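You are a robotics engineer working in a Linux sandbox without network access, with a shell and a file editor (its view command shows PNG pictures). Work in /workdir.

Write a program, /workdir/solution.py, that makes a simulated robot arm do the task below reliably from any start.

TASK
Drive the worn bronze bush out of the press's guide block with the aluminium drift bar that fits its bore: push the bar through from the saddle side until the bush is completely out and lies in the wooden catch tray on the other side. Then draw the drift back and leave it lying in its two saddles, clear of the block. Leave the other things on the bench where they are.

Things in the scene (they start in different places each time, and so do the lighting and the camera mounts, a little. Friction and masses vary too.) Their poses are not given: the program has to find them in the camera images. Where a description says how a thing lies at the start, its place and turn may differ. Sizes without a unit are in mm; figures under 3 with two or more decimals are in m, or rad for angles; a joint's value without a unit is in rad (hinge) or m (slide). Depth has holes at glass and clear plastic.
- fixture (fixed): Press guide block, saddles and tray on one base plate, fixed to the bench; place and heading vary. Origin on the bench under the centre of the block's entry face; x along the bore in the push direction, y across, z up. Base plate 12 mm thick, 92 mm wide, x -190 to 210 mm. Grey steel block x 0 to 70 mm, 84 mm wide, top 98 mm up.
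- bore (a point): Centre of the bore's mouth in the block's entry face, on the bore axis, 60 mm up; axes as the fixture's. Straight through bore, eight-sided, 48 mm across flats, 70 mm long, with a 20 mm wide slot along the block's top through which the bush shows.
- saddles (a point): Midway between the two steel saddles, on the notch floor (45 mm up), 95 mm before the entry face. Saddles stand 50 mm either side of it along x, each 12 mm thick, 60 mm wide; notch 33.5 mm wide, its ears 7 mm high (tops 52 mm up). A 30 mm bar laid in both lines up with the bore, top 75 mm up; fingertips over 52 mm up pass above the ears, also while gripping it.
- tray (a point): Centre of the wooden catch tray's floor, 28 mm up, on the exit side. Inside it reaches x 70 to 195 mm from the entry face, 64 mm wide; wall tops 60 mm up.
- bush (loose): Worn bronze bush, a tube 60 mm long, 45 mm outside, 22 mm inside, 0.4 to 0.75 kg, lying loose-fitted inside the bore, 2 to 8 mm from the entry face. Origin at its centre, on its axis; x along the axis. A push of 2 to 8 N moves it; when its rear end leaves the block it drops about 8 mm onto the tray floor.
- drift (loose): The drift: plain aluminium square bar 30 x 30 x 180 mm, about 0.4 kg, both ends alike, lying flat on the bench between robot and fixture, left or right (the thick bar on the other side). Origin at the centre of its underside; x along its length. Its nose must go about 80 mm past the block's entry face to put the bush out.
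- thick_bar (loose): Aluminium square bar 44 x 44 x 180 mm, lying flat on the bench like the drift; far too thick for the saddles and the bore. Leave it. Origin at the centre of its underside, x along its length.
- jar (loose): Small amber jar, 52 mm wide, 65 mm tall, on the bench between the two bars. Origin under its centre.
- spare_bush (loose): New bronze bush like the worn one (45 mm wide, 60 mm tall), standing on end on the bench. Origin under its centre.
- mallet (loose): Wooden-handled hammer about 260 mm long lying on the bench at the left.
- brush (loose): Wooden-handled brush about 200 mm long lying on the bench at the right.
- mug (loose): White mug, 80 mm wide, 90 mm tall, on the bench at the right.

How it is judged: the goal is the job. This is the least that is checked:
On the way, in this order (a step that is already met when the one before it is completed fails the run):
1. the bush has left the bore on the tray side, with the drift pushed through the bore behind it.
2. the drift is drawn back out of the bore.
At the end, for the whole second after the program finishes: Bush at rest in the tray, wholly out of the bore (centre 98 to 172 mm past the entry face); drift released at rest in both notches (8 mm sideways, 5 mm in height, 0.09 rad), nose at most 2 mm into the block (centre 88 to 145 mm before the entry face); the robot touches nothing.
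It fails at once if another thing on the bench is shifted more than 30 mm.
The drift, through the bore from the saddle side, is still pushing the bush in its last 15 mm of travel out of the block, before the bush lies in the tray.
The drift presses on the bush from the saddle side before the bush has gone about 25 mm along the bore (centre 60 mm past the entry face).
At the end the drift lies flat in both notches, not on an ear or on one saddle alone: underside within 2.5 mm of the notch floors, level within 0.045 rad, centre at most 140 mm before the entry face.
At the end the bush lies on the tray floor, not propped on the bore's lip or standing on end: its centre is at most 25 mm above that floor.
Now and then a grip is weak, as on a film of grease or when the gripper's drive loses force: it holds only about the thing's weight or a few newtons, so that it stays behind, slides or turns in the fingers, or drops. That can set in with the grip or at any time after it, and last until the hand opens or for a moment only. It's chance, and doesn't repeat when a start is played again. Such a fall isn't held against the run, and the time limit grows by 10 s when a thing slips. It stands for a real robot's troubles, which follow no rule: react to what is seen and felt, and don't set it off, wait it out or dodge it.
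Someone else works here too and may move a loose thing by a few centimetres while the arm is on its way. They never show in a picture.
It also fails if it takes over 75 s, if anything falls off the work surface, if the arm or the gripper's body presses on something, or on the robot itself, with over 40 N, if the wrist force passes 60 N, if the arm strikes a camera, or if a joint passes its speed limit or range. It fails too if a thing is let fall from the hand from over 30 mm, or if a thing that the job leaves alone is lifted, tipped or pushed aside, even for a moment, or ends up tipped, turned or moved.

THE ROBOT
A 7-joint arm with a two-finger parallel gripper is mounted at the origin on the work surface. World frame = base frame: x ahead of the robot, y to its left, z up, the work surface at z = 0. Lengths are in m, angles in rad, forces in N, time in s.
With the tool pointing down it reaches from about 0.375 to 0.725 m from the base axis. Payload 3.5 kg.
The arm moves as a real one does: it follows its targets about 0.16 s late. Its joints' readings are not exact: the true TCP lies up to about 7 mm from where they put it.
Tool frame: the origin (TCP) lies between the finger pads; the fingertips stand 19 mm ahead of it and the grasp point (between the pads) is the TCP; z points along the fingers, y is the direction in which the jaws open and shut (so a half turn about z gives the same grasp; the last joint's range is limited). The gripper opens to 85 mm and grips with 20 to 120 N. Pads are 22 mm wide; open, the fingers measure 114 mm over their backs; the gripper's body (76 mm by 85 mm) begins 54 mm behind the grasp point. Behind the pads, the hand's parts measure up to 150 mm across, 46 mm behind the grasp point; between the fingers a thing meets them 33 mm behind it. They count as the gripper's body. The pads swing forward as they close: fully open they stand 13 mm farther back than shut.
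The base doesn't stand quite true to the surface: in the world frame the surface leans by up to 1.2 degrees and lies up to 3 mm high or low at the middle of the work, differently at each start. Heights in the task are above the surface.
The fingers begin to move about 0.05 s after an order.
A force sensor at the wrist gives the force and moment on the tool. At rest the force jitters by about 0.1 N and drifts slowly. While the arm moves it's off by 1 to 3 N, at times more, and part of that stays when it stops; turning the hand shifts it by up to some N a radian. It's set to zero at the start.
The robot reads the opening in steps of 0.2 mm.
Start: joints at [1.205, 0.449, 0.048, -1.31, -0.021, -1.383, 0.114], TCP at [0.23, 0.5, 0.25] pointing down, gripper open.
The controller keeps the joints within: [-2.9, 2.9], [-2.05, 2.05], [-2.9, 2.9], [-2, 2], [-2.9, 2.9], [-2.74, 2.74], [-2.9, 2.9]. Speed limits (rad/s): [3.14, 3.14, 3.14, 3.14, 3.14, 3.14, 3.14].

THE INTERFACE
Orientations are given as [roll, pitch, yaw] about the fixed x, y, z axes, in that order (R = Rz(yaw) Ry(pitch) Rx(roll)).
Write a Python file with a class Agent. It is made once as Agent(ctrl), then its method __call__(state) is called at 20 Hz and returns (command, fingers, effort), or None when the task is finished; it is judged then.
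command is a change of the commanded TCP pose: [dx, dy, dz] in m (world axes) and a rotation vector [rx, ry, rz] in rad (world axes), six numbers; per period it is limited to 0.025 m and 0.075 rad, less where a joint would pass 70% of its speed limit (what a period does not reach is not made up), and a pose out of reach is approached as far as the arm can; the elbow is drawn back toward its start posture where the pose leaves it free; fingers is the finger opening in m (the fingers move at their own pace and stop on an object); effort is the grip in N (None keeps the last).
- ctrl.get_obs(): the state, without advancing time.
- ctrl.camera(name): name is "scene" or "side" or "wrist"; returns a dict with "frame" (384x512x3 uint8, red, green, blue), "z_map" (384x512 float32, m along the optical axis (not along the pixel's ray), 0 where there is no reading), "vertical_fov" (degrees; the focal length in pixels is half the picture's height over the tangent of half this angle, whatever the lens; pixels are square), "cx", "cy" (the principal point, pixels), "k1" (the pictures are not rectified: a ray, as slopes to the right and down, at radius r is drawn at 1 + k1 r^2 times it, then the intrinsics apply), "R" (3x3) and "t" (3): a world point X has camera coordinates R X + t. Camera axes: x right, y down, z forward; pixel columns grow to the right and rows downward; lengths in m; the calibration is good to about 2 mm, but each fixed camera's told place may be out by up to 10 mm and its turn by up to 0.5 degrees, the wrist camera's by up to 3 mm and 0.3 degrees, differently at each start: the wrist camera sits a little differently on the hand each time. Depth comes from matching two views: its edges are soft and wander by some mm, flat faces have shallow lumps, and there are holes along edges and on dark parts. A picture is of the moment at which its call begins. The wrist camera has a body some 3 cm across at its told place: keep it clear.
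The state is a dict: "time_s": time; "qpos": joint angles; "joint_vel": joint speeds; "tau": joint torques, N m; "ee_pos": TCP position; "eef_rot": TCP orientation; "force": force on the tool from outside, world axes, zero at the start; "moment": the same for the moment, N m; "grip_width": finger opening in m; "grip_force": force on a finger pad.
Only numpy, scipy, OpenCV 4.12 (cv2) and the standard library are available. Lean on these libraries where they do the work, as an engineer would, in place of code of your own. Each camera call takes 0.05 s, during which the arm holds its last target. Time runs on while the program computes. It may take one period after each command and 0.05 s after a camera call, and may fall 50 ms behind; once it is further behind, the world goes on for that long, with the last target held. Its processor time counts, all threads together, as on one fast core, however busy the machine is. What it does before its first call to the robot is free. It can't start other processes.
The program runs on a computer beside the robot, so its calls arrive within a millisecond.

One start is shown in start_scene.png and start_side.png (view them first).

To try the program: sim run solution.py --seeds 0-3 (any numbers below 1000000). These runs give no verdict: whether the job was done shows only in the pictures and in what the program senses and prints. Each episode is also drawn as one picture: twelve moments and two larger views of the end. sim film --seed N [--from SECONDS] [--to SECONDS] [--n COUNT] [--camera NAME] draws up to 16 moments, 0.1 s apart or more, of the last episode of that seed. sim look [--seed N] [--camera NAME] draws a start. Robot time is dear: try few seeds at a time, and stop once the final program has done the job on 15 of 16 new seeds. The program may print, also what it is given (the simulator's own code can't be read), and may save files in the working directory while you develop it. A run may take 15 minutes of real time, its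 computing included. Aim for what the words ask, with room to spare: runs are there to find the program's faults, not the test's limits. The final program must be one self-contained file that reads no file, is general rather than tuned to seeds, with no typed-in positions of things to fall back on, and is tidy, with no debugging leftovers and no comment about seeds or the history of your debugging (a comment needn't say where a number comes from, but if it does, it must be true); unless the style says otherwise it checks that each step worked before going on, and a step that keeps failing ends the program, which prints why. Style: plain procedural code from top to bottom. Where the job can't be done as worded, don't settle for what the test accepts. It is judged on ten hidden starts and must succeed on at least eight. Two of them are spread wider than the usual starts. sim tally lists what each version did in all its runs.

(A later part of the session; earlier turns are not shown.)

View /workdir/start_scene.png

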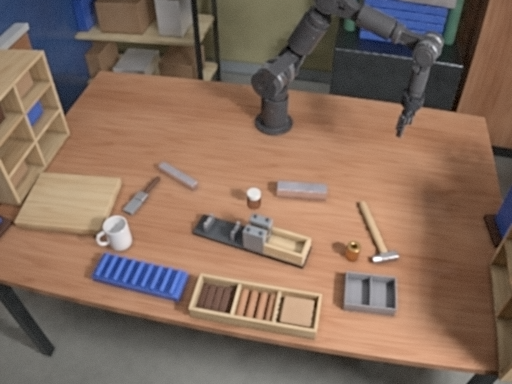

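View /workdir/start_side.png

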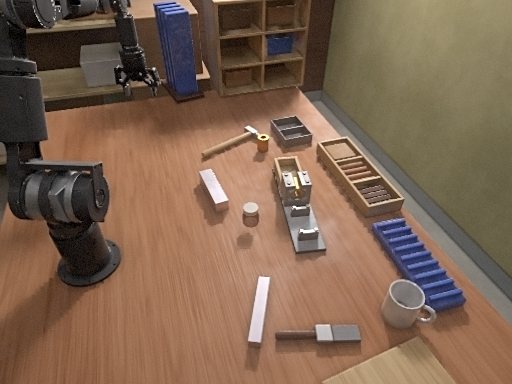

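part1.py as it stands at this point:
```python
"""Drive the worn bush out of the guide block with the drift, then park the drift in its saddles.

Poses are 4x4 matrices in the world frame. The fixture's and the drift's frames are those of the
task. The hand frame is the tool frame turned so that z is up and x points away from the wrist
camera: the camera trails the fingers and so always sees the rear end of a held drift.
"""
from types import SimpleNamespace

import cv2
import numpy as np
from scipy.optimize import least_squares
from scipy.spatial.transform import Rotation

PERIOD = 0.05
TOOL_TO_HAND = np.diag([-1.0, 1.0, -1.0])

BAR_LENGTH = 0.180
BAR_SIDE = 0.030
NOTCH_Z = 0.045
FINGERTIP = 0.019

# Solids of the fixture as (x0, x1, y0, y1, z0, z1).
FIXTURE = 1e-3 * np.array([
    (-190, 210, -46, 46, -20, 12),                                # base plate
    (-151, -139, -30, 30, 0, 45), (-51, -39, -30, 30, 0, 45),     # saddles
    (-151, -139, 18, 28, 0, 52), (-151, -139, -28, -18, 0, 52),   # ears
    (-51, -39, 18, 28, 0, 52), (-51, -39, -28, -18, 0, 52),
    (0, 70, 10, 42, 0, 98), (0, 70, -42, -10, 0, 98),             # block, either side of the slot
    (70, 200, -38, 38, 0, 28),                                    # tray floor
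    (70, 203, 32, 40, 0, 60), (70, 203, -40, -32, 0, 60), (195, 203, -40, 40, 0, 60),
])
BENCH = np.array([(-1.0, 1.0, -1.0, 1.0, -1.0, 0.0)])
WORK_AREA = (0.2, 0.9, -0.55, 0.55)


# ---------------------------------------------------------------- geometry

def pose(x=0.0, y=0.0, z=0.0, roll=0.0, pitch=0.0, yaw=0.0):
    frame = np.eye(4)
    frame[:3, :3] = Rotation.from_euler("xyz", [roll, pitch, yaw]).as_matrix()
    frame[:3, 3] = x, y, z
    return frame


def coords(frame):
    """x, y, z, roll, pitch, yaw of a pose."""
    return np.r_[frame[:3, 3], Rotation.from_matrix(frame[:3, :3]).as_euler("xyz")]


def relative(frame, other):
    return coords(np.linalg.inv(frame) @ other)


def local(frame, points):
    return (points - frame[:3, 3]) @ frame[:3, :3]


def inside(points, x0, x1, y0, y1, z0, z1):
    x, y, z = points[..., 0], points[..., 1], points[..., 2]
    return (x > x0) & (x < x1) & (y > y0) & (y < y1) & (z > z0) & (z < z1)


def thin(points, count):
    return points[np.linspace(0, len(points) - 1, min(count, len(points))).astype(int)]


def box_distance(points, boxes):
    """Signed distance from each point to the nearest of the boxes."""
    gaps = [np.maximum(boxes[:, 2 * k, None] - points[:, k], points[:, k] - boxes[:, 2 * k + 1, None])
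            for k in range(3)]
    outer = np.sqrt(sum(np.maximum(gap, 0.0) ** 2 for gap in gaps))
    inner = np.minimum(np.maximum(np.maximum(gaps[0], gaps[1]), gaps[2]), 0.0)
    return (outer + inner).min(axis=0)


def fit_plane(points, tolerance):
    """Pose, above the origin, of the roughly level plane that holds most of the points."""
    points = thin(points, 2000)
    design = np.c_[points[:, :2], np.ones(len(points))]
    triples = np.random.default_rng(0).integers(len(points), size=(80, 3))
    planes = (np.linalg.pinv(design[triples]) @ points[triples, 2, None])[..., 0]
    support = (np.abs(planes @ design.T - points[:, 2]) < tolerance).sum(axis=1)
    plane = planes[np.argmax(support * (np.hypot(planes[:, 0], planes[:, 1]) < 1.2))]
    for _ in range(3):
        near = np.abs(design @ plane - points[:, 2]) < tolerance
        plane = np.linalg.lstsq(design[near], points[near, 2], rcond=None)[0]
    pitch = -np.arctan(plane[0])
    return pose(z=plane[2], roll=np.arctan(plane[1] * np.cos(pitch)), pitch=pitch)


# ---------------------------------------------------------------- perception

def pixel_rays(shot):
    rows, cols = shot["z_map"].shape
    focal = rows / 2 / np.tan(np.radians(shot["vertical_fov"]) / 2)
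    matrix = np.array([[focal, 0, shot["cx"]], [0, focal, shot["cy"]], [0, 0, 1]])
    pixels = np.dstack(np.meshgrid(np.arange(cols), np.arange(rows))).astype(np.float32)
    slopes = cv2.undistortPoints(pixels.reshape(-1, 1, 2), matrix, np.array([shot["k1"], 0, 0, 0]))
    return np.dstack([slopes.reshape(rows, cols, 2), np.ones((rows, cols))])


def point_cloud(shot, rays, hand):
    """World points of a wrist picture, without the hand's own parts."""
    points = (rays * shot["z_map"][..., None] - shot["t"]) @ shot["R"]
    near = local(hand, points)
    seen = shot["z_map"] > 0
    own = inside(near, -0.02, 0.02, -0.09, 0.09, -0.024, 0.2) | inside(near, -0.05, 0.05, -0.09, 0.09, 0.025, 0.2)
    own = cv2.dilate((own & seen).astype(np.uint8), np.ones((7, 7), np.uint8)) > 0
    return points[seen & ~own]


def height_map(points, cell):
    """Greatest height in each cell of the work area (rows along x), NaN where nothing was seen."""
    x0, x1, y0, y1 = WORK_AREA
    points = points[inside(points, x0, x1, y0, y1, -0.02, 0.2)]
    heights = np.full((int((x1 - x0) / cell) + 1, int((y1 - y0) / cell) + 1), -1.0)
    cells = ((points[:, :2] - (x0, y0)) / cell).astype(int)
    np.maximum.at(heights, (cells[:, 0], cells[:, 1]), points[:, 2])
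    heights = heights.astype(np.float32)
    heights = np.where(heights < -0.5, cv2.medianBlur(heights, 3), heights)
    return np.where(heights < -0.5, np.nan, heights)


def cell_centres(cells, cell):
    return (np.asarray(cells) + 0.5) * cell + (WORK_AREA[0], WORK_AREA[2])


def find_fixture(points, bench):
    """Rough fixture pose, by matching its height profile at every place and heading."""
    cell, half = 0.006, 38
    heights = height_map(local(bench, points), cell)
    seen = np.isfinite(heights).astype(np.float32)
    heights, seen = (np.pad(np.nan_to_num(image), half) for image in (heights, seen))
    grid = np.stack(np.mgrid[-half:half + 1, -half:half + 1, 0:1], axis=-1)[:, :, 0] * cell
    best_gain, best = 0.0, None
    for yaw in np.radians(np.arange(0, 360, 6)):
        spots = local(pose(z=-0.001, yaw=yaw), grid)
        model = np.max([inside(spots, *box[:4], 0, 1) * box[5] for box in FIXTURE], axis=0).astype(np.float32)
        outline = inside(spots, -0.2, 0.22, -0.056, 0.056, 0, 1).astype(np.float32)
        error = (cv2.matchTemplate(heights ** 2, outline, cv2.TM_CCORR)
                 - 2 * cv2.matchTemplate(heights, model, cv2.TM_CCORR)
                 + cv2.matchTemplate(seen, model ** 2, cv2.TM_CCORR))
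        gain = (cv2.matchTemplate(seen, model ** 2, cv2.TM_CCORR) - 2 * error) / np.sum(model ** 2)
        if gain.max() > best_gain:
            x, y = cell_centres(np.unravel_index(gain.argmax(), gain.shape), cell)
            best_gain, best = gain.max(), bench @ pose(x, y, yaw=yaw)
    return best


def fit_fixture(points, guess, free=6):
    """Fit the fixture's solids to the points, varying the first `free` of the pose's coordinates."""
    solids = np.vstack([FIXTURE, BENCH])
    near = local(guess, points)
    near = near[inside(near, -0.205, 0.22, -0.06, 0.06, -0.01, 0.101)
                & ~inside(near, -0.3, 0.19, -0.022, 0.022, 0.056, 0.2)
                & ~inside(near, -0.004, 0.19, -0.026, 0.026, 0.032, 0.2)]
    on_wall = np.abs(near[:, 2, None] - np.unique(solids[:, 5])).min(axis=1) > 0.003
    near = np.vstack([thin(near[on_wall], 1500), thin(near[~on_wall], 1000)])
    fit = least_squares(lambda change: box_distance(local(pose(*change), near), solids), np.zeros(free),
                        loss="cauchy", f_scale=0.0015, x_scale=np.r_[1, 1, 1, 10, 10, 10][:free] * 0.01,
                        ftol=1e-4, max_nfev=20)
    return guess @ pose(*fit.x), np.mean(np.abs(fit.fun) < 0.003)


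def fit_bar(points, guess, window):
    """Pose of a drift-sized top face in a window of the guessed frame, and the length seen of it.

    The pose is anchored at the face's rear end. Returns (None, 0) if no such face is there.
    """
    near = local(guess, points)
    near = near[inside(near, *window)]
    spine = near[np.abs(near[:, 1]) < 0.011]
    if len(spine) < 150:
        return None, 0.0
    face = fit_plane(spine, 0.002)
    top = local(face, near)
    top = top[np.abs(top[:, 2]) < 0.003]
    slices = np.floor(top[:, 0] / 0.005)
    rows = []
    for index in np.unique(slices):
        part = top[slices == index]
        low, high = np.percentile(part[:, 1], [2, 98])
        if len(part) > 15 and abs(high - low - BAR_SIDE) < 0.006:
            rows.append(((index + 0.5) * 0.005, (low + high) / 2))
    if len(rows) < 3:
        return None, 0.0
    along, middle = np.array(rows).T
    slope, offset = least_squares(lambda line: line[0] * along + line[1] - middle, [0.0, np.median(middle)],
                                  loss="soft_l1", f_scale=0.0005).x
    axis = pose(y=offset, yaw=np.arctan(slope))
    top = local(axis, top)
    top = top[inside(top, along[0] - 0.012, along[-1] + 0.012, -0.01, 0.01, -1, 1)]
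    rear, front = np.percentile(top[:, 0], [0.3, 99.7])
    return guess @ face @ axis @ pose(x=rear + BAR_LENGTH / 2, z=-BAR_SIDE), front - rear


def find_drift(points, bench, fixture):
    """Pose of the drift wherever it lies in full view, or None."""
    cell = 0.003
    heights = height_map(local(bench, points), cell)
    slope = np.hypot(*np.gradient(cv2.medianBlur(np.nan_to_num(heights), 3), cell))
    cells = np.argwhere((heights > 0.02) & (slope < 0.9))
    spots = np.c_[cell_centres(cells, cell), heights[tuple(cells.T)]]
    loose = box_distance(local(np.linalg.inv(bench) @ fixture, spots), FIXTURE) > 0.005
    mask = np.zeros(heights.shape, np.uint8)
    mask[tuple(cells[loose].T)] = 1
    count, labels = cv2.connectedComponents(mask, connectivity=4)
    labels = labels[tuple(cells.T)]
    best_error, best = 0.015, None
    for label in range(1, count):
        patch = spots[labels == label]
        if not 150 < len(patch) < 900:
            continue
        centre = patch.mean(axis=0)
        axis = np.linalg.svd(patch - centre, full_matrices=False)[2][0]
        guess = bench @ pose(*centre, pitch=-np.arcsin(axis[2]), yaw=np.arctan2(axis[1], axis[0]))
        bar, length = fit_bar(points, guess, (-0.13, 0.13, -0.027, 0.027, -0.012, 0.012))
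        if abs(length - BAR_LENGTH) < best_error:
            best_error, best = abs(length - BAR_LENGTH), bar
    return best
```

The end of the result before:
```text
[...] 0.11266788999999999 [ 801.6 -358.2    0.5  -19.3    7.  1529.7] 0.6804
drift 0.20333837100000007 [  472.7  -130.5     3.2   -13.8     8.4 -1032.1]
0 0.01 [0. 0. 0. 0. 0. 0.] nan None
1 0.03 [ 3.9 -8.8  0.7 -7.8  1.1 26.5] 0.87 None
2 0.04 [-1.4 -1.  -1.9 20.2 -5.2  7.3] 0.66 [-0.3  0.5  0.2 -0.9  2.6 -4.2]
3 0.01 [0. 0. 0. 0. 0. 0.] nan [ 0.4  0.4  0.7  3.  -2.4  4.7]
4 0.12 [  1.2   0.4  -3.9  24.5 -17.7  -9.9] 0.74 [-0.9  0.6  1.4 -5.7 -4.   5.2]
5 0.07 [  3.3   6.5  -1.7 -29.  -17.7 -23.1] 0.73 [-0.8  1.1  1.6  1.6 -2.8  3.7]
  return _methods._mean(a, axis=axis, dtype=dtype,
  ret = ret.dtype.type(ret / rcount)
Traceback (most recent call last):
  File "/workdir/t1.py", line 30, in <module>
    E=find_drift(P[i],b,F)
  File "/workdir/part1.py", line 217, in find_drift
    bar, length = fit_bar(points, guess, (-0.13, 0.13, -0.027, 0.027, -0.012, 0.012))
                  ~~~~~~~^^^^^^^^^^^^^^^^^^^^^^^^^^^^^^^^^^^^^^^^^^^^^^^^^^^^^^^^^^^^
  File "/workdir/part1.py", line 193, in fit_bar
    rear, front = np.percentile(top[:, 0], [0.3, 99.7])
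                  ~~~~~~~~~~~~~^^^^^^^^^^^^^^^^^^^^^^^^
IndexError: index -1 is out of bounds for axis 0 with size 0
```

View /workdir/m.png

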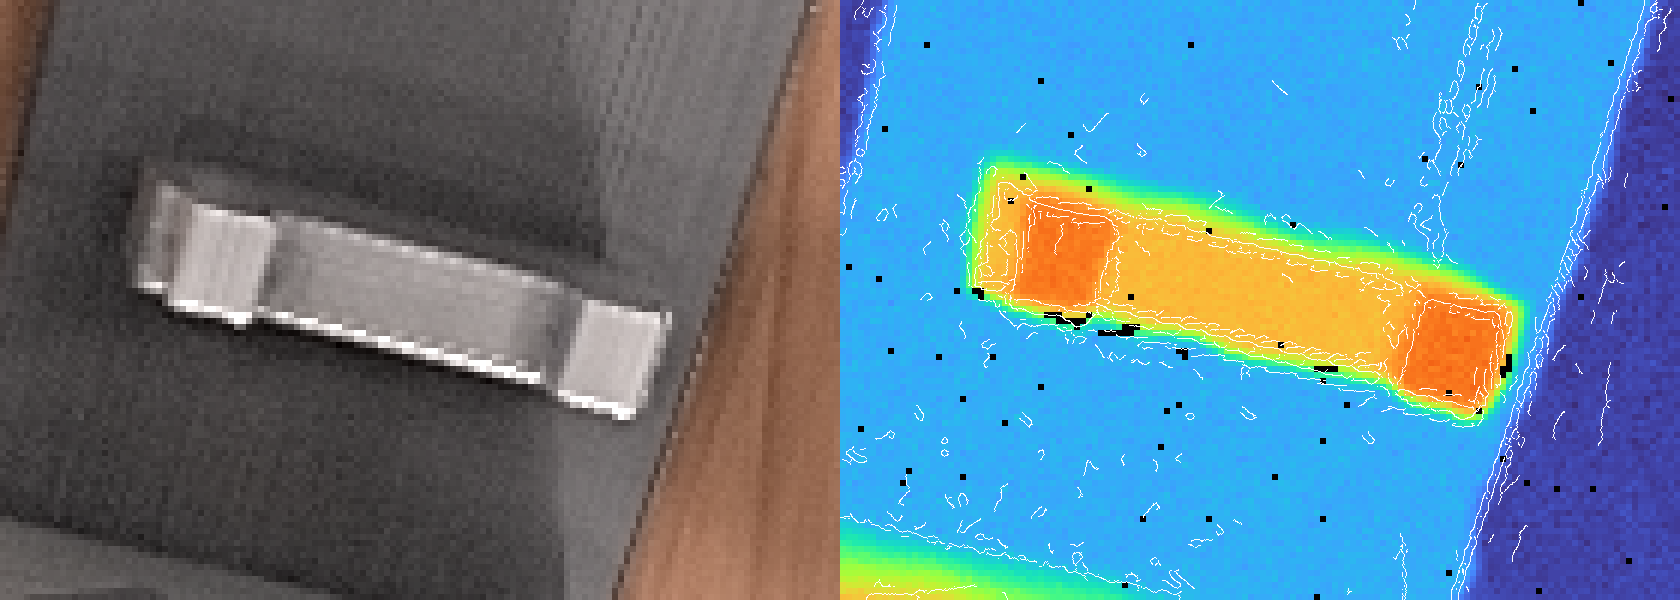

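```bash
cd /workdir; python3 - <<'E'
s=open('part1.py').read()
a=s.index('def find_fixture');b=s.index('def fit_fixture')
s=s[:a]+'''def find_fixture(points, bench):
    """Rough fixture pose, by matching its outlines at a few heights at every place and heading."""
    cell, half = 0.006, 38
    levels = np.array([0.006, 0.021, 0.040, 0.072])
    heights = np.pad(height_map(local(bench, points), cell), half, constant_values=np.nan)[..., None]
    layers = (heights > levels).astype(np.float32) - (heights <= levels)
    grid = np.stack(np.mgrid[-half:half + 1, -half:half + 1, 0:1], axis=-1)[:, :, 0] * cell
    best_score, best = -np.inf, None
    for yaw in np.radians(np.arange(0, 360, 5)):
        spots = local(pose(yaw=yaw), grid)
        model = np.max([inside(spots, *box[:4], -1, 1) * box[5] for box in FIXTURE], axis=0)[..., None] > levels
        around = inside(spots, -0.205, 0.225, -0.065, 0.065, -1, 1)[..., None] & ~model
        template = model / model.sum(axis=(0, 1)) - 2.0 * around / around.sum(axis=(0, 1))
        score = cv2.matchTemplate(layers, template.astype(np.float32), cv2.TM_CCORR)
        if score.max() > best_score:
            x, y = cell_centres(np.unravel_index(score.argmax(), score.shape), cell)
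            best_score, best = score.max(), bench @ pose(x, y, yaw=yaw)
    return best


'''+s[b:]
s=s.replace("    rear, front = np.perc","    if len(top) < 100:\n        return None, 0.0\n    rear, front = np.perc")
open('part1.py','w').write(s)
E
OMP_NUM_THREADS=1 python3 t1.py 2>&1 | grep -v -i warn
```

View /workdir/m.png

```text
rays 0.030679564000000048
cloud 0.023087758857142853
[ 0.   0.   3.7 11.4 -3.4  0. ]
0.767695342 [ 587.  -109.     4.5   -0.4  -11.9 1309. ]
0.06033796699999994 [ 590.  -109.5    4.6   -0.4  -11.3 1335.4] 0.906
drift 0.16327919200000007 [518.3  95.5   6.6   2.1 -11.5 846.7]
0 0.03 [ -1.3   4.4  -0.2  -0.8  -1.3 -15.4] 0.94 None
1 0.03 [-1.2 -0.  -0.2  1.7 -0.4  0.4] 0.91 [-1.2 -0.4 -0.1  0.7  1.8  6.9]
2 0.03 [ 0.5  0.1  0.  -0.7 -0.8 -2.8] 0.91 None
3 0.04 [-0.1 -0.4  0.9 -2.4 -0.8 -7.5] 0.93 None
4 0.03 [-0.7  1.1  1.3  0.2  1.9 -7.2] 0.89 [-0.6 -0.1  0.3 -2.6  1.6 -7.7]
5 0.04 [ -0.6   0.8   1.3  -0.7   2.3 -10.1] 0.94 None
6 0.03 [ -1.9   2.4  11.  -38.9  27.5 -12.1] 1.0 None
rays 0.02525505100000025
cloud 0.023229813142857086
[ 0.   0.  10.5 -0.7 15.5  0. ]
0.6984530310000001 [ 550.9  113.     1.9   15.4   -2.  1745.3]
0.05159603399999968 [ 552.7  114.9    1.9   15.3   -3.8 1782. ] 0.8808
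drift 0.12966927700000008 [  472.7  -130.5     3.2   -13.8     8.4 -1032.1]
0 0.03 [-1.3  0.9  0.3  1.   1.6 -2.5] 0.87 None
1 0.03 [-0.1 -0.  -0.1 -0.5  0.1 -2.5] 0.92 None
2 0.03 [ 0.9 -0.2  0.2 -1.9 -1.   4. ] 0.88 [-0.3  0.5  0.2 -0.9  2.6 -4.2]
3 0.03 [ -2.7  -2.    1.   -3.6  -5.8 -13.5] 0.99 [ 0.4  0.4  0.7  3.  -2.4  4.7]
4 0.04 [ 0.1 -0.6  1.2  4.8 -1.7 -9.8] 0.92 [-0.9  0.6  1.4 -5.7 -4.   5.2]
5 0.04 [  0.2  -1.7   1.2   4.2   3.1 -11.6] 0.94 [-0.8  1.1  1.6  1.6 -2.8  3.7]
6 0.04 [-1.9 -0.5  1.2 -1.9  3.6  0.8] 0.96 None
```

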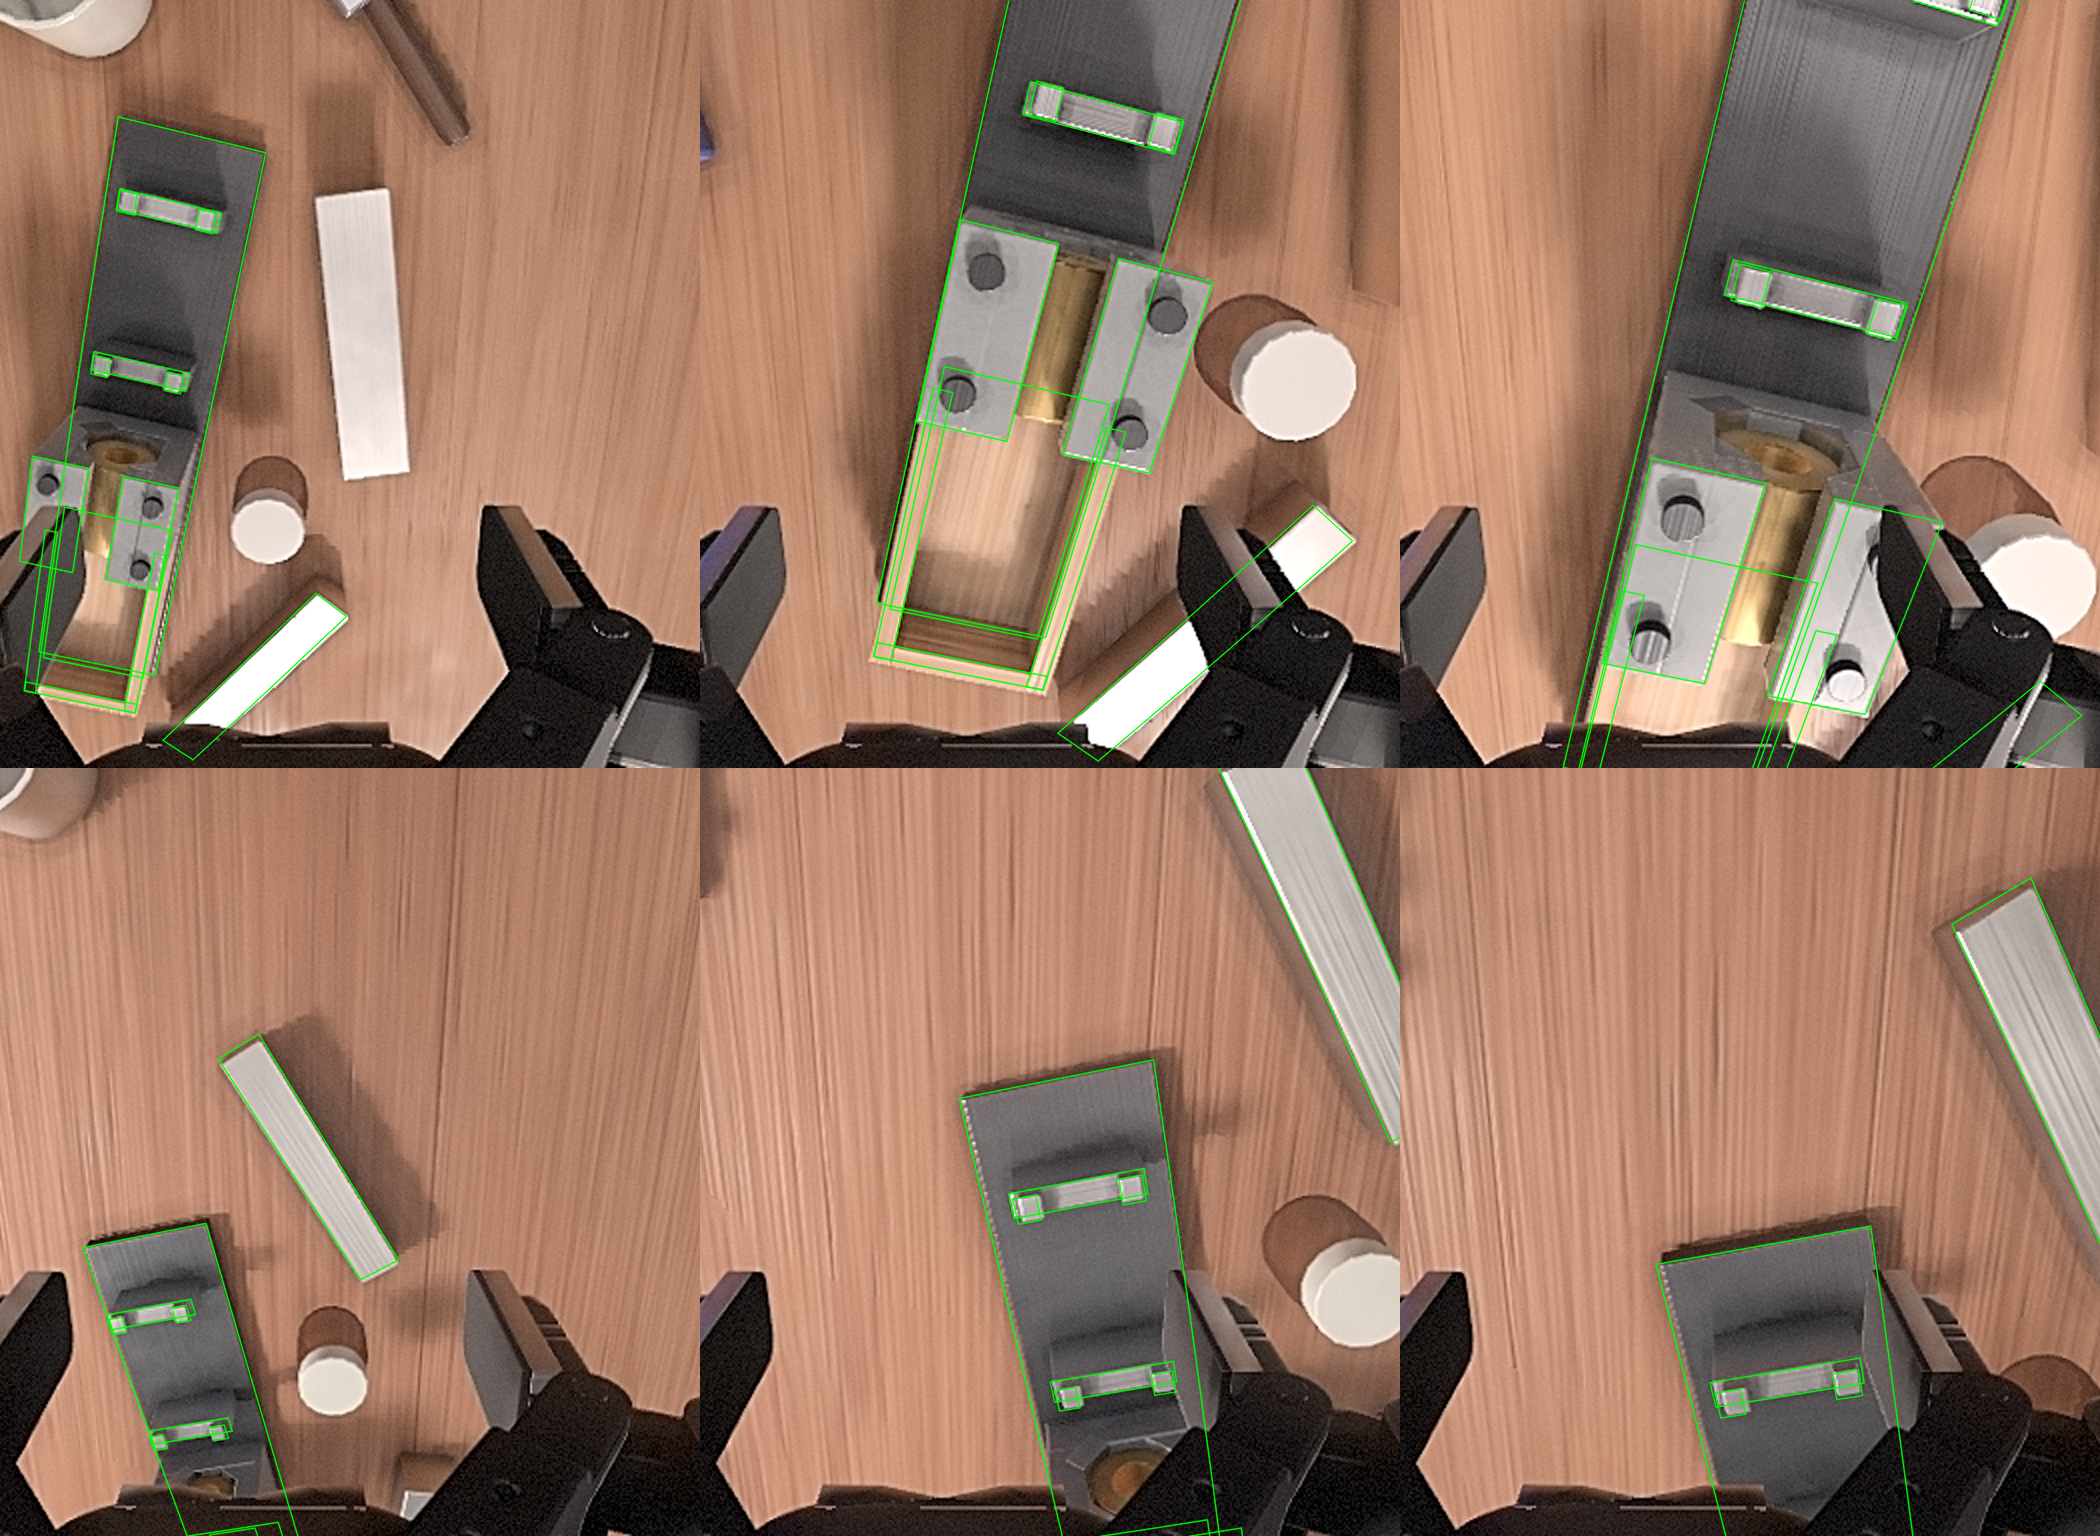

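```bash
cd /workdir; cat > part2.py <<'E'


def drift_in_channel(points, fixture):
    """Pose of the drift if it can slide along the bore's axis as it lies, else None."""
    drift, _ = fit_bar(points, fixture, (-0.26, -0.004, -0.03, 0.03, 0.06, 0.092))
    if drift is None:
        return None
    x, y, z, roll, pitch, yaw = relative(fixture, drift)
    in_bore = x + BAR_LENGTH / 2 > 0.005
    seated = abs(z - NOTCH_Z) < 0.002 and abs(pitch) < 0.025 and abs(roll) < 0.08
    return drift if abs(y) < 0.006 and abs(yaw) < 0.08 and (in_bore or seated) else None


def bush_in_tray(points, fixture):
    """Whether something of the bush's size lies on the tray floor, clear of the block."""
    near = local(fixture, points)
    back = near[inside(near, 0.074, 0.19, -0.024, 0.024, 0.063, 0.085)]
    if len(back) < 300:
        return False
    return np.percentile(back[:, 0], 99) > 0.134 and np.percentile(back[:, 2], 90) < 0.077


def plan_grasp(points, bench, fixture, drift):
    """Hand pose and finger opening that take the drift near its middle, clear of its neighbours."""
    x, y, z, _, pitch, yaw = relative(bench, drift @ pose(z=BAR_SIDE / 2))
    middle = bench @ pose(x, y, z, pitch=np.clip(pitch, -0.5, 0.5), yaw=yaw)
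    ways = [middle, middle @ pose(yaw=np.pi)]
    middle = max(ways, key=lambda way: (abs(wrist_turn(coords(way))) < MAX_WRIST_TURN, way[:3, 0] @ fixture[:3, 0]))
    others = points[(local(bench, points)[:, 2] > 0.008)
                    & ~inside(local(drift, points), -0.098, 0.098, -0.022, 0.022, -0.01, 0.04)
                    & inside(local(middle, points), -0.15, 0.1, -0.1, 0.1, -0.02, 0.2)]
    others = thin(others, 4000)
    best_score, best = -np.inf, None
    for opening in (0.058, 0.046):
        half = opening / 2
        hand_parts = np.array([(-0.012, 0.012, -half - 0.015, half + 0.015, -FINGERTIP, 1),
                               (-0.020, 0.020, -half - 0.030, half + 0.030, 0.015, 1),
                               (-0.020, 0.020, -0.075, 0.075, 0.040, 1),
                               (-0.040, 0.040, -0.045, 0.045, 0.050, 1),
                               (-0.100, -0.060, -0.025, 0.025, 0.100, 1)])
        for offset in np.arange(-0.05, 0.051, 0.01):
            grasp = middle @ pose(x=offset, z=GRIP_Z - BAR_SIDE / 2)
            gaps = np.sort(box_distance(local(grasp, others), hand_parts))
            room = min(gaps[8], 0.007) if len(gaps) > 8 else 0.007
            score = room - 0.1 * abs(offset) + 0.1 * opening
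            if score > best_score:
                best_score, best = score, (grasp, opening)
    return best


# ---------------------------------------------------------------- arm and hand

def hand_pose(robot):
    frame = pose(*robot.state["ee_pos"], *robot.state["eef_rot"])
    frame[:3, :3] = frame[:3, :3] @ TOOL_TO_HAND
    return frame


def wrist_turn(hand):
    """Roughly the angle of the last joint for these hand coordinates."""
    return (hand[5] - np.arctan2(hand[1], hand[0])) % (2 * np.pi) - np.pi


def step(robot, target):
    """Command the target pose for one period."""
    turn = Rotation.from_matrix(target[:3, :3] @ robot.target[:3, :3].T).as_rotvec()
    command = np.r_[target[:3, 3] - robot.target[:3, 3], turn]
    robot.target = target
    robot.state = yield command, robot.opening, GRIP_FORCE


def wait(robot, seconds):
    for _ in range(round(seconds / PERIOD)):
        yield from step(robot, robot.target)


def move(robot, goal, speed, max_force=25.0, holding=False, settle=0.35):
    """Move in a straight line. Stops and returns False on a contact or if a held drift is lost."""
    start, end = coords(robot.target), coords(goal)
    for hand in (start, end):
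        hand[5] = np.arctan2(hand[1], hand[0]) + np.pi + wrist_turn(hand)
    change = end - start
    periods = max(np.linalg.norm(change[:3]) / speed, np.linalg.norm(change[3:]) / min(1.3, 10 * speed)) / PERIOD
    ramp = 8 if speed > 0.15 else 4
    shares = np.convolve(np.ones(int(periods) + 1), np.ones(ramp))
    shares = np.r_[np.cumsum(shares) / shares.sum(), np.ones(round(settle / PERIOD))]
    free_force = robot.state["force"].copy()
    for share in shares:
        yield from step(robot, pose(*(start + share * change)))
        if np.linalg.norm(robot.state["force"] - free_force) > max_force:
            yield from back_off(robot)
            return False
        if holding and not gripping(robot):
            yield from wait(robot, 0.3)
            return False
    return True


def back_off(robot):
    """Take the target, which runs ahead of the arm, back to where the arm is."""
    here = hand_pose(robot)
    start, change = robot.target, relative(robot.target, here)
    periods = int(max(np.linalg.norm(change[:3]) / 0.02, np.linalg.norm(change[3:]) / 0.06)) + 1
    for period in range(periods):
        yield from step(robot, start @ pose(*(change * (period + 1) / periods)))
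    yield from wait(robot, 0.3)


def raised(frame, height):
    return pose(z=height) @ frame


def rise(robot):
    """Go straight up to the looking height and open wide, out of the camera's way."""
    if robot.target[2, 3] < LOOK_Z - 0.03:
        yield from move(robot, raised(robot.target, LOOK_Z - 0.02 - robot.target[2, 3]), 0.25, settle=0.0)
    robot.opening = FULL_OPENING


def set_fingers(robot, opening):
    """Order an opening and wait until the fingers have stopped."""
    robot.opening = opening
    yield from wait(robot, 0.2)
    for _ in range(30):
        before = robot.state["grip_width"]
        yield from wait(robot, 0.1)
        if abs(robot.state["grip_width"] - before) < 0.0005:
            return


def gripping(robot):
    return abs(robot.state["grip_width"] - BAR_SIDE) < 0.005


def look(robot):
    """Points seen by the wrist camera now."""
    robot.state = robot.ctrl.get_obs()
    shot = robot.ctrl.camera("wrist")
    if robot.rays is None:
        robot.rays = pixel_rays(shot)
    return point_cloud(shot, robot.rays, hand_pose(robot))


def held_drift(robot, points):
    """The gripped drift's pose in the hand frame, or None. The pads fix its roll and yaw."""
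    if not gripping(robot):
        return None
    hand = hand_pose(robot)
    drift, _ = fit_bar(points, hand, (-0.17, 0.05, -0.026, 0.026, -0.035, 0.06))
    if drift is None:
        return None
    x, y, z, _, pitch, yaw = relative(hand, drift)
    return pose(x, y - (x + 0.04) * np.tan(yaw), z, pitch=pitch)


def has_slipped(before, after):
    if after is None:
        return True
    change = relative(before, after)
    return np.linalg.norm(change[:3]) > 0.004 or abs(change[4]) > 0.06


# ---------------------------------------------------------------- steps of the job

def survey(robot):
    """Look over the bench within reach, from the side the hand is on to the other."""
    yield from rise(robot)
    clouds, errors = [], []
    for y in np.copysign(0.25, robot.target[1, 3]) * np.array([1, 0, -1]):
        yield from move(robot, pose(0.5, y, 0.33, yaw=np.pi / 2), 0.4, settle=0.45)
        clouds.append(look(robot))
        errors.append(relative(robot.target, hand_pose(robot)))
    # Commands are relative, so the target's absolute pose is learnt from where the arm comes to rest.
    robot.target = robot.target @ pose(*np.mean(errors, axis=0))
    return np.vstack(clouds)


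def look_at(robot, place):
    yield from rise(robot)
    yield from move(robot, place, 0.35, settle=0.4)
    return look(robot)


def sight_drift(robot, bench, fixture, guess):
    """Hover over the drift, surveying the bench if it isn't where guessed. Returns it and the points."""
    for _ in range(3):
        if guess is None:
            guess = find_drift((yield from survey(robot)), bench, fixture)
        if guess is not None:
            x, y, z, _, _, yaw = coords(facing(guess, fixture))
            points = yield from look_at(robot, pose(x, y, LOOK_Z + max(z, 0.0), yaw=yaw))
            guess = find_drift(points, bench, fixture)
            if guess is not None:
                return facing(guess, fixture), points
    raise JobFailed("the drift is nowhere to be seen")


def pick_up(robot, bench, fixture, drift, points):
    """Grip the drift and lift it a little. Returns its pose in the hand, or None with the hand open."""
    grasp, opening = plan_grasp(points, bench, drift)
    grasp = grasp @ pose(y=-robot.jaw_y)
    robot.opening = opening
    yield from move(robot, grasp @ pose(z=0.055), 0.25)
    again, _ = fit_bar(look(robot), drift, (-0.13, 0.1, -0.027, 0.027, 0.018, 0.042))
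    if again is None or np.linalg.norm(relative(drift, again)[:2]) > 0.006:
        return report("the drift has been moved")
    if not (yield from move(robot, grasp, 0.06, max_force=8.0, settle=0.2)):
        return report("the fingers met something on the way down")
    yield from set_fingers(robot, 0.0)
    gripped = held_drift(robot, look(robot))
    if gripped is None or abs(gripped[0, 3] + relative(drift, grasp)[0]) > 0.015:
        yield from set_fingers(robot, opening)
        return report("the fingers did not close on the drift as planned")
    robot.jaw_y = gripped[1, 3]
    yield from move(robot, raised(grasp, 0.018), 0.08, holding=True)
    held = held_drift(robot, look(robot))
    if has_slipped(gripped, held):
        if gripping(robot):
            yield from move(robot, grasp, 0.02, max_force=8.0, settle=0.2)
        yield from set_fingers(robot, opening)
        return report("the drift slipped on lifting")
    return held


def lay_in_saddles(robot, fixture, held):
    """Carry the held drift over everything on the bench, lay it in the notches and let go."""
    def hand_for(height):
        return fixture @ pose(PARK_X, 0.0, height) @ np.linalg.inv(held)

    up = raised(robot.target, max(hand_for(CARRY_Z)[2, 3] - robot.target[2, 3], 0.0))
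    yield from move(robot, up, 0.2, holding=True, settle=0.0)
    for height, speed in ((CARRY_Z, 0.3), (NOTCH_Z + 0.015, 0.12)):
        if gripping(robot):
            yield from move(robot, hand_for(height), speed, max_force=12.0, holding=True, settle=0.45)
        if not gripping(robot):
            yield from set_fingers(robot, RELEASE_OPENING)
            return report("the drift fell from the hand")
        points = look(robot)
        seen = held_drift(robot, points)
        held = held if seen is None else seen
    fixture = refit_place(points, fixture, hand_pose(robot) @ held)
    yield from move(robot, hand_for(NOTCH_Z + 0.010), 0.04, max_force=8.0, holding=True, settle=0.1)
    yield from move(robot, hand_for(NOTCH_Z - 0.0005), 0.012, max_force=6.0, holding=True, settle=0.2)
    yield from set_fingers(robot, RELEASE_OPENING)


def slide(robot, fixture, goal_x):
    """Slide the gripped drift along the bore's axis, just off the notch floors. True if it got there."""
    points = look(robot)
    held = held_drift(robot, points)
    if held is None:
        return report("the drift is not in the fingers")
    drift = hand_pose(robot) @ held
    fixture = refit_place(points, fixture, drift)
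    reach = min(goal_x, HAND_LIMIT_X + held[0, 3])
    for x, speed, settle in ((relative(fixture, drift)[0], 0.02, 0.1), (reach, SLIDE_SPEED, 0.3)):
        goal = fixture @ pose(x, 0.0, NOTCH_Z + SLIDE_LIFT) @ np.linalg.inv(held)
        if not (yield from move(robot, goal, speed, max_force=20.0, holding=True, settle=settle)):
            return report("the drift jammed" if gripping(robot) else "the fingers slid off the drift")
    held = held_drift(robot, look(robot))
    if held is None or abs(relative(fixture, hand_pose(robot) @ held)[0] - goal_x) > 0.005:
        return report("the drift slid in the fingers")
    return True


def stroke(robot, fixture, drift, push):
    """Grip the drift's tail, push it through if asked, draw it back and let go. True if it was pushed."""
    x, _, z, _, pitch, _ = relative(fixture, drift)
    grasp = fixture @ pose(x, 0.0, z, pitch=pitch) @ pose(min(TAIL_GRIP_X, HAND_LIMIT_X - x), -robot.jaw_y, GRIP_Z + 0.002)
    robot.opening = RELEASE_OPENING
    yield from move(robot, grasp @ pose(z=0.03), 0.25, settle=0.0)
    if not (yield from move(robot, grasp, 0.06, max_force=8.0, settle=0.3)):
        return report("the fingers met something on the way down")
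    yield from set_fingers(robot, 0.0)
    pushed = push and (yield from slide(robot, fixture, THROUGH_X))
    if pushed or not push:
        yield from slide(robot, fixture, PARK_X)
    yield from move(robot, raised(robot.target, -SLIDE_LIFT), 0.012, max_force=6.0, settle=0.15)
    yield from set_fingers(robot, RELEASE_OPENING)
    return pushed


def do_job(robot):
    points = yield from survey(robot)
    bench = fit_plane(points, 0.003)
    fixture, match = fit_fixture(points, find_fixture(points, bench))
    if match < 0.6:
        raise JobFailed("the fixture was not found")
    guess = find_drift(points, bench, fixture)

    # Each round looks at the saddles and takes the next step from what it sees there.
    bush_out = False
    for _ in range(MAX_ROUNDS):
        points = yield from look_at(robot, fixture @ pose(-0.085, 0.0, LOOK_Z + 0.02))
        fixture, _ = fit_fixture(points, fixture)
        drift = drift_in_channel(points, fixture)
        if drift is None:
            for _ in range(MAX_PICKS):
                guess, points = yield from sight_drift(robot, bench, fixture, guess)
                held = yield from pick_up(robot, bench, fixture, guess, points)
                if held is not None:
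                    break
            else:
                raise JobFailed("the drift could not be picked up")
            yield from lay_in_saddles(robot, fixture, held)
        elif bush_out and abs(relative(fixture, drift)[0] - PARK_X) < 0.012:
            print("Done: the bush lies in the tray and the drift in its saddles.")
            return
        elif (yield from stroke(robot, fixture, drift, push=not bush_out)):
            bush_out = bush_in_tray((yield from look_at(robot, fixture @ pose(0.08, 0.0, LOOK_Z))), fixture)
            if not bush_out:
                report("the bush is not in the tray")
        guess = hand_pose(robot) @ pose(z=-1)
    raise JobFailed("the drift could not be parked" if bush_out else "the bush could not be driven out")
E
echo
```

```bash
cd /workdir; python3 - <<'E'
s=open('part1.py').read()+open('part2.py').read()
def rep(a,b,n=1):
    global s
    assert s.count(a)>=1,a
    s=s.replace(a,b)
rep('''FINGERTIP = 0.019
''','''FINGERTIP = 0.019

GRIP_FORCE = 80.0
GRIP_Z = 0.029            # grasp point above the drift's underside: the fingertips clear the ears
FULL_OPENING = 0.085
RELEASE_OPENING = 0.055
MAX_WRIST_TURN = 2.55
LOOK_Z = 0.21             # height of the hand for close looks
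CARRY_Z = 0.125           # the carried drift's underside clears the block and its screws

# Places of the drift's centre, and of the hand, along the fixture's x axis.
PARK_X = -0.108           # in both saddles, nose 18 mm short of the block
THROUGH_X = -0.003        # nose 87 mm past the entry face
HAND_LIMIT_X = -0.035     # the fingers stay clear of the entry face
TAIL_GRIP_X = -0.042      # grip for pushing, from the drift's centre
SLIDE_LIFT = 0.0015
SLIDE_SPEED = 0.03

MAX_ROUNDS = 9
MAX_PICKS = 4
''')
rep('''# ---------------------------------------------------------------- geometry''','''class JobFailed(Exception):
    """A step keeps failing; the message says which."""


def report(trouble):
    print(f"Trying again: {trouble}.")


# ---------------------------------------------------------------- geometry''')
rep('''def fit_bar(''','''def refit_place(points, fixture):
    """The fixture's place as seen from where the hand is now, which cancels the arm's errors."""
    fitted, match = fit_fixture(points, fixture, free=3)
    return fitted if match > 0.5 and np.linalg.norm(relative(fixture, fitted)) < 0.006 else fixture


def fit_bar(''')
rep("refit_place(points, fixture, hand_pose(robot) @ held)","refit_place(points, fixture)")
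rep("refit_place(points, fixture, drift)","refit_place(points, fixture)")
rep('''def plan_grasp(points, bench, fixture, drift):''','''def facing(drift, fixture):
    """The drift's pose with that end ahead which suits the wrist and needs the lesser turn."""
    return max(drift, drift @ pose(yaw=np.pi),
               key=lambda way: (abs(wrist_turn(coords(way))) < MAX_WRIST_TURN, way[:3, 0] @ fixture[:3, 0]))


def plan_grasp(points, bench, drift):''')
a=s.index("    ways = [middle");b=s.index("    others = points[")
s=s[:a]+s[b:]
rep("x, y, z, _, _, yaw = coords(facing(guess, fixture))","x, y, _, _, _, yaw = coords(facing(guess, fixture))")
rep("LOOK_Z + max(z, 0.0)","LOOK_Z")
rep("        guess = hand_pose(robot) @ pose(z=-1)\n","")
rep("            yield from lay_in_saddles(robot, fixture, held)\n","            yield from lay_in_saddles(robot, fixture, held)\n            guess = hand_pose(robot)\n")
rep("def pick_up(robot, bench, fixture, drift, points)","def pick_up(robot, bench, drift, points)")
rep("pick_up(robot, bench, fixture, guess, points)","pick_up(robot, bench, guess, points)")
rep("cell, half = 0.006, 38","cell, half = 0.008, 29")
s+='''

def run(robot):
    robot.target = hand_pose(robot)
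    try:
        yield from do_job(robot)
    except JobFailed as failure:
        print(f"Giving up: {failure}.")
        yield from rise(robot)
    yield from wait(robot, 0.3)


class Agent:
    def __init__(self, ctrl):
        self.robot = SimpleNamespace(ctrl=ctrl, state=None, target=None, opening=FULL_OPENING, rays=None, jaw_y=0.0)
        self.commands = run(self.robot)

    def __call__(self, state):
        self.robot.state = state
        return next(self.commands, None)
'''
rep("robot.state = yield command","yield command")
open('solution.py','w').write(s)
E
cat > foot.py <<'E'

import pickle as _pk, time as _tm
_L=dict(log=[],shots=[])
np.set_printoptions(suppress=True,precision=1,linewidth=150)
_R=[None]
def _t(): return round(_R[0].state['time_s'],2)
_step=step
def step(robot,target):
    yield from _step(robot,target)
    _L['log'].append((target,robot.state))
def look(robot):
    robot.state=robot.ctrl.get_obs();shot=robot.ctrl.camera('wrist')
    if robot.rays is None: robot.rays=pixel_rays(shot)
    _L['shots'].append(dict(shot,st=robot.state))
    return point_cloud(shot,robot.rays,hand_pose(robot))
def _wrap(name,fmt):
    f=globals()[name]
    def g(*a,**k):
        r=f(*a,**k);print(_t(),'#%d'%(len(_L['shots'])-1),name,fmt(a,r));return r
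    globals()[name]=g
_wrap('held_drift',lambda a,r:None if r is None else (coords(r)*1e3,round(a[0].state['grip_width']*1e3,1),round(a[0].state['grip_force'])))
_wrap('fit_fixture',lambda a,r:(relative(a[1],r[0])*1e3,round(float(r[1]),2)))
_wrap('drift_in_channel',lambda a,r:None if r is None else relative(a[1],r)*1e3)
_wrap('find_drift',lambda a,r:None if r is None else coords(r)*1e3)
_wrap('plan_grasp',lambda a,r:(relative(a[2],r[0])*1e3,r[1]))
_wrap('bush_in_tray',lambda a,r:r)
_wrap('back_off',lambda a,r:a[0].state['force'])
_A=Agent
class Agent(_A):
    def __call__(s,st):
        _R[0]=s.robot
        try: r=_A.__call__(s,st)
        except Exception:
            import traceback;print(traceback.format_exc());r=None
        if r is None:
            n=f'/workdir/d/r_{_tm.time_ns()%10**13//10**6}.pkl';print(n);_pk.dump(_L,open(n,'wb'))
        return r
E
cat solution.py foot.py > dev.py; time sim run dev.py --seeds 0-1
```

```text
seed 0: ran (38.11 s, 0.36 s of it while the program computed)
  peaks (forces smoothed over 0.04 s; joint_speed as a share of its limit): {'wrist_N': 17.83, 'joint_speed': 0.4}
  printed:
    5.9 #2 fit_fixture (array([ 5.1, -0.6,  0.1,  1.5,  0.7, 25.1]), 0.88)
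    5.9 #2 find_drift [517.9  94.8   6.7  -4.3 -13.5 847.4]
    7.46 #3 fit_fixture (array([-0. , -0.5,  0.6, -0.9,  0.1, -5.3]), 0.9)
    7.46 #3 drift_in_channel None
    9.11 #4 find_drift [517.6  94.2   7.1   5.4  -8.4 837.3]
    9.11 #4 plan_grasp (array([ 0. ,  0. , 29. , -0.6,  0. , -0. ]), 0.058)
    12.11 #6 held_drift (array([  1.1,   0.8, -28.6,   0. ,   0.9,   0. ]), 28.2, 83)
    12.91 #7 held_drift (array([  1.4,   0.8, -28.6,   0. ,   0.7,   0. ]), 28.2, 81)
    15.71 #8 held_drift (array([  1.7,   0.9, -28.8,   0. ,   1.2,   0. ]), 28.2, 81)
    16.91 #9 held_drift (array([  1.6,   0.8, -28.8,   0. ,   1.2,   0. ]), 28.2, 81)
    16.91 #9 fit_fixture (array([-0.7, -0.2,  0.8, -0. ,  0. , -0. ]), 0.84)
    20.71 #10 fit_fixture (array([-0.3,  0. , -0.2, -0.3,  1.1,  1.3]), 0.83)
    20.71 #10 drift_in_channel [-109.3    0.1   45.1   -3.2    2.    -1. ]
    23.11 #11 held_drift (array([ 41.7,   0.7, -30.8,   0. ,  -0.9,   0. ]), 28.1, 83)
    23.11 #11 fit_fixture (array([-0.3,  0.1,  0.8, -0. ,  0. ,  0. ]), 0.83)
    27.61 #12 held_drift (array([ 41.7,   0.9, -31.1,   0. ,   4.3,   0. ]), 28.1, 81)
    27.66 #13 held_drift (array([ 41.6,   0.8, -31.1,   0. ,   3.9,   0. ]), 28.1, 81)
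    27.66 #13 fit_fixture (array([-0.5, -0.1,  0.9, -0. ,  0. ,  0. ]), 0.87)
    32.01 #14 held_drift (array([ 41.6,   1. , -31.1,   0. ,   4. ,   0. ]), 28.1, 81)
    35.16 #15 bush_in_tray True
    36.46 #16 fit_fixture (array([ 0.2,  0.1,  0.2, -0.1, -0.6,  0.2]), 0.83)
    36.46 #16 drift_in_channel [-108.9   -0.3   45.    -3.5    2.    -5. ]
    Done: the bush lies in the tray and the drift in its saddles.
    /workdir/d/r_3289467.pkl
seed 1: ran (38.24 s, 0.39 s of it while the program computed)
  peaks (forces smoothed over 0.04 s; joint_speed as a share of its limit): {'wrist_N': 14.08, 'joint_speed': 0.37}
  printed:
    5.9 #2 fit_fixture (array([ 4.2, -5.4,  0. ,  1.6, -2.1, 35.1]), 0.9)
    5.9 #2 find_drift [  472.   -128.8     3.5   -22.6     6.4 -1029.9]
    7.99 #3 fit_fixture (array([-0.2, -0.2,  0.5,  0.1,  2.1, -2.8]), 0.91)
    7.99 #3 drift_in_channel None
    9.34 #4 find_drift [  472.7  -128.7     3.6   -12.4     7.5 -1031.3]
    9.34 #4 plan_grasp (array([ 0. , -0. , 29. ,  1.4,  0. , -0. ]), 0.058)
    12.34 #6 held_drift (array([  2.3,  -2.2, -28.7,   0. ,  -0.7,   0. ]), 28.4, 81)
    13.14 #7 held_drift (array([  2.5,  -2.1, -28.7,   0. ,   0.8,   0. ]), 28.4, 79)
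    15.49 #8 held_drift (array([  2.3,  -2.2, -28.8,   0. ,   0.5,   0. ]), 28.4, 79)
    16.69 #9 held_drift (array([  2.3,  -2.1, -28.8,   0. ,   0.4,   0. ]), 28.4, 79)
    16.69 #9 fit_fixture (array([-0.4, -0.6,  0.8, -0. ,  0. , -0. ]), 0.82)
    20.54 #10 fit_fixture (array([ 0.2, -0. ,  0. , -0.3,  0.4, -0.4]), 0.83)
    20.54 #10 drift_in_channel [-108.1    0.4   45.     5.9    1.4   -0.6]
    22.94 #11 held_drift (array([ 41.4,  -1.7, -30.8,   0. ,  -3.1,   0. ]), 28.2, 83)
    22.94 #11 fit_fixture (array([-0.6, -0.5,  0.7, -0. ,  0. , -0. ]), 0.83)
    27.39 #12 held_drift (array([ 39.4,  -1.8, -33.3,   0. ,  42.7,   0. ]), 28.4, 69)
    27.44 #13 held_drift (array([ 39.3,  -1.8, -33.4,   0. ,  43.5,   0. ]), 28.4, 69)
    27.44 #13 fit_fixture (array([-1.1, -0.4,  0.7, -0. ,  0. , -0. ]), 0.88)
    31.89 #14 held_drift (array([ 39.6,  -1.8, -35. ,   0. ,  44.6,   0. ]), 28.2, 69)
    32.29 #14 back_off [-2.8  1.5  5. ]
    35.29 #15 bush_in_tray True
    36.59 #16 fit_fixture (array([-0.2, -0.1,  0.1, -1.4, -0.6,  0.5]), 0.83)
    36.59 #16 drift_in_channel [-108.    -0.    45.     1.     1.7   -5.3]
    Done: the bush lies in the tray and the drift in its saddles.
    /workdir/d/r_3296163.pkl
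seed 0 drawn, picture: /workdir/pics/film_8_0.png
seed 1 drawn, picture: /workdir/pics/film_8_1.png
2 run

real	1m23.846s
user	0m0.038s
sys	0m0.008s
```

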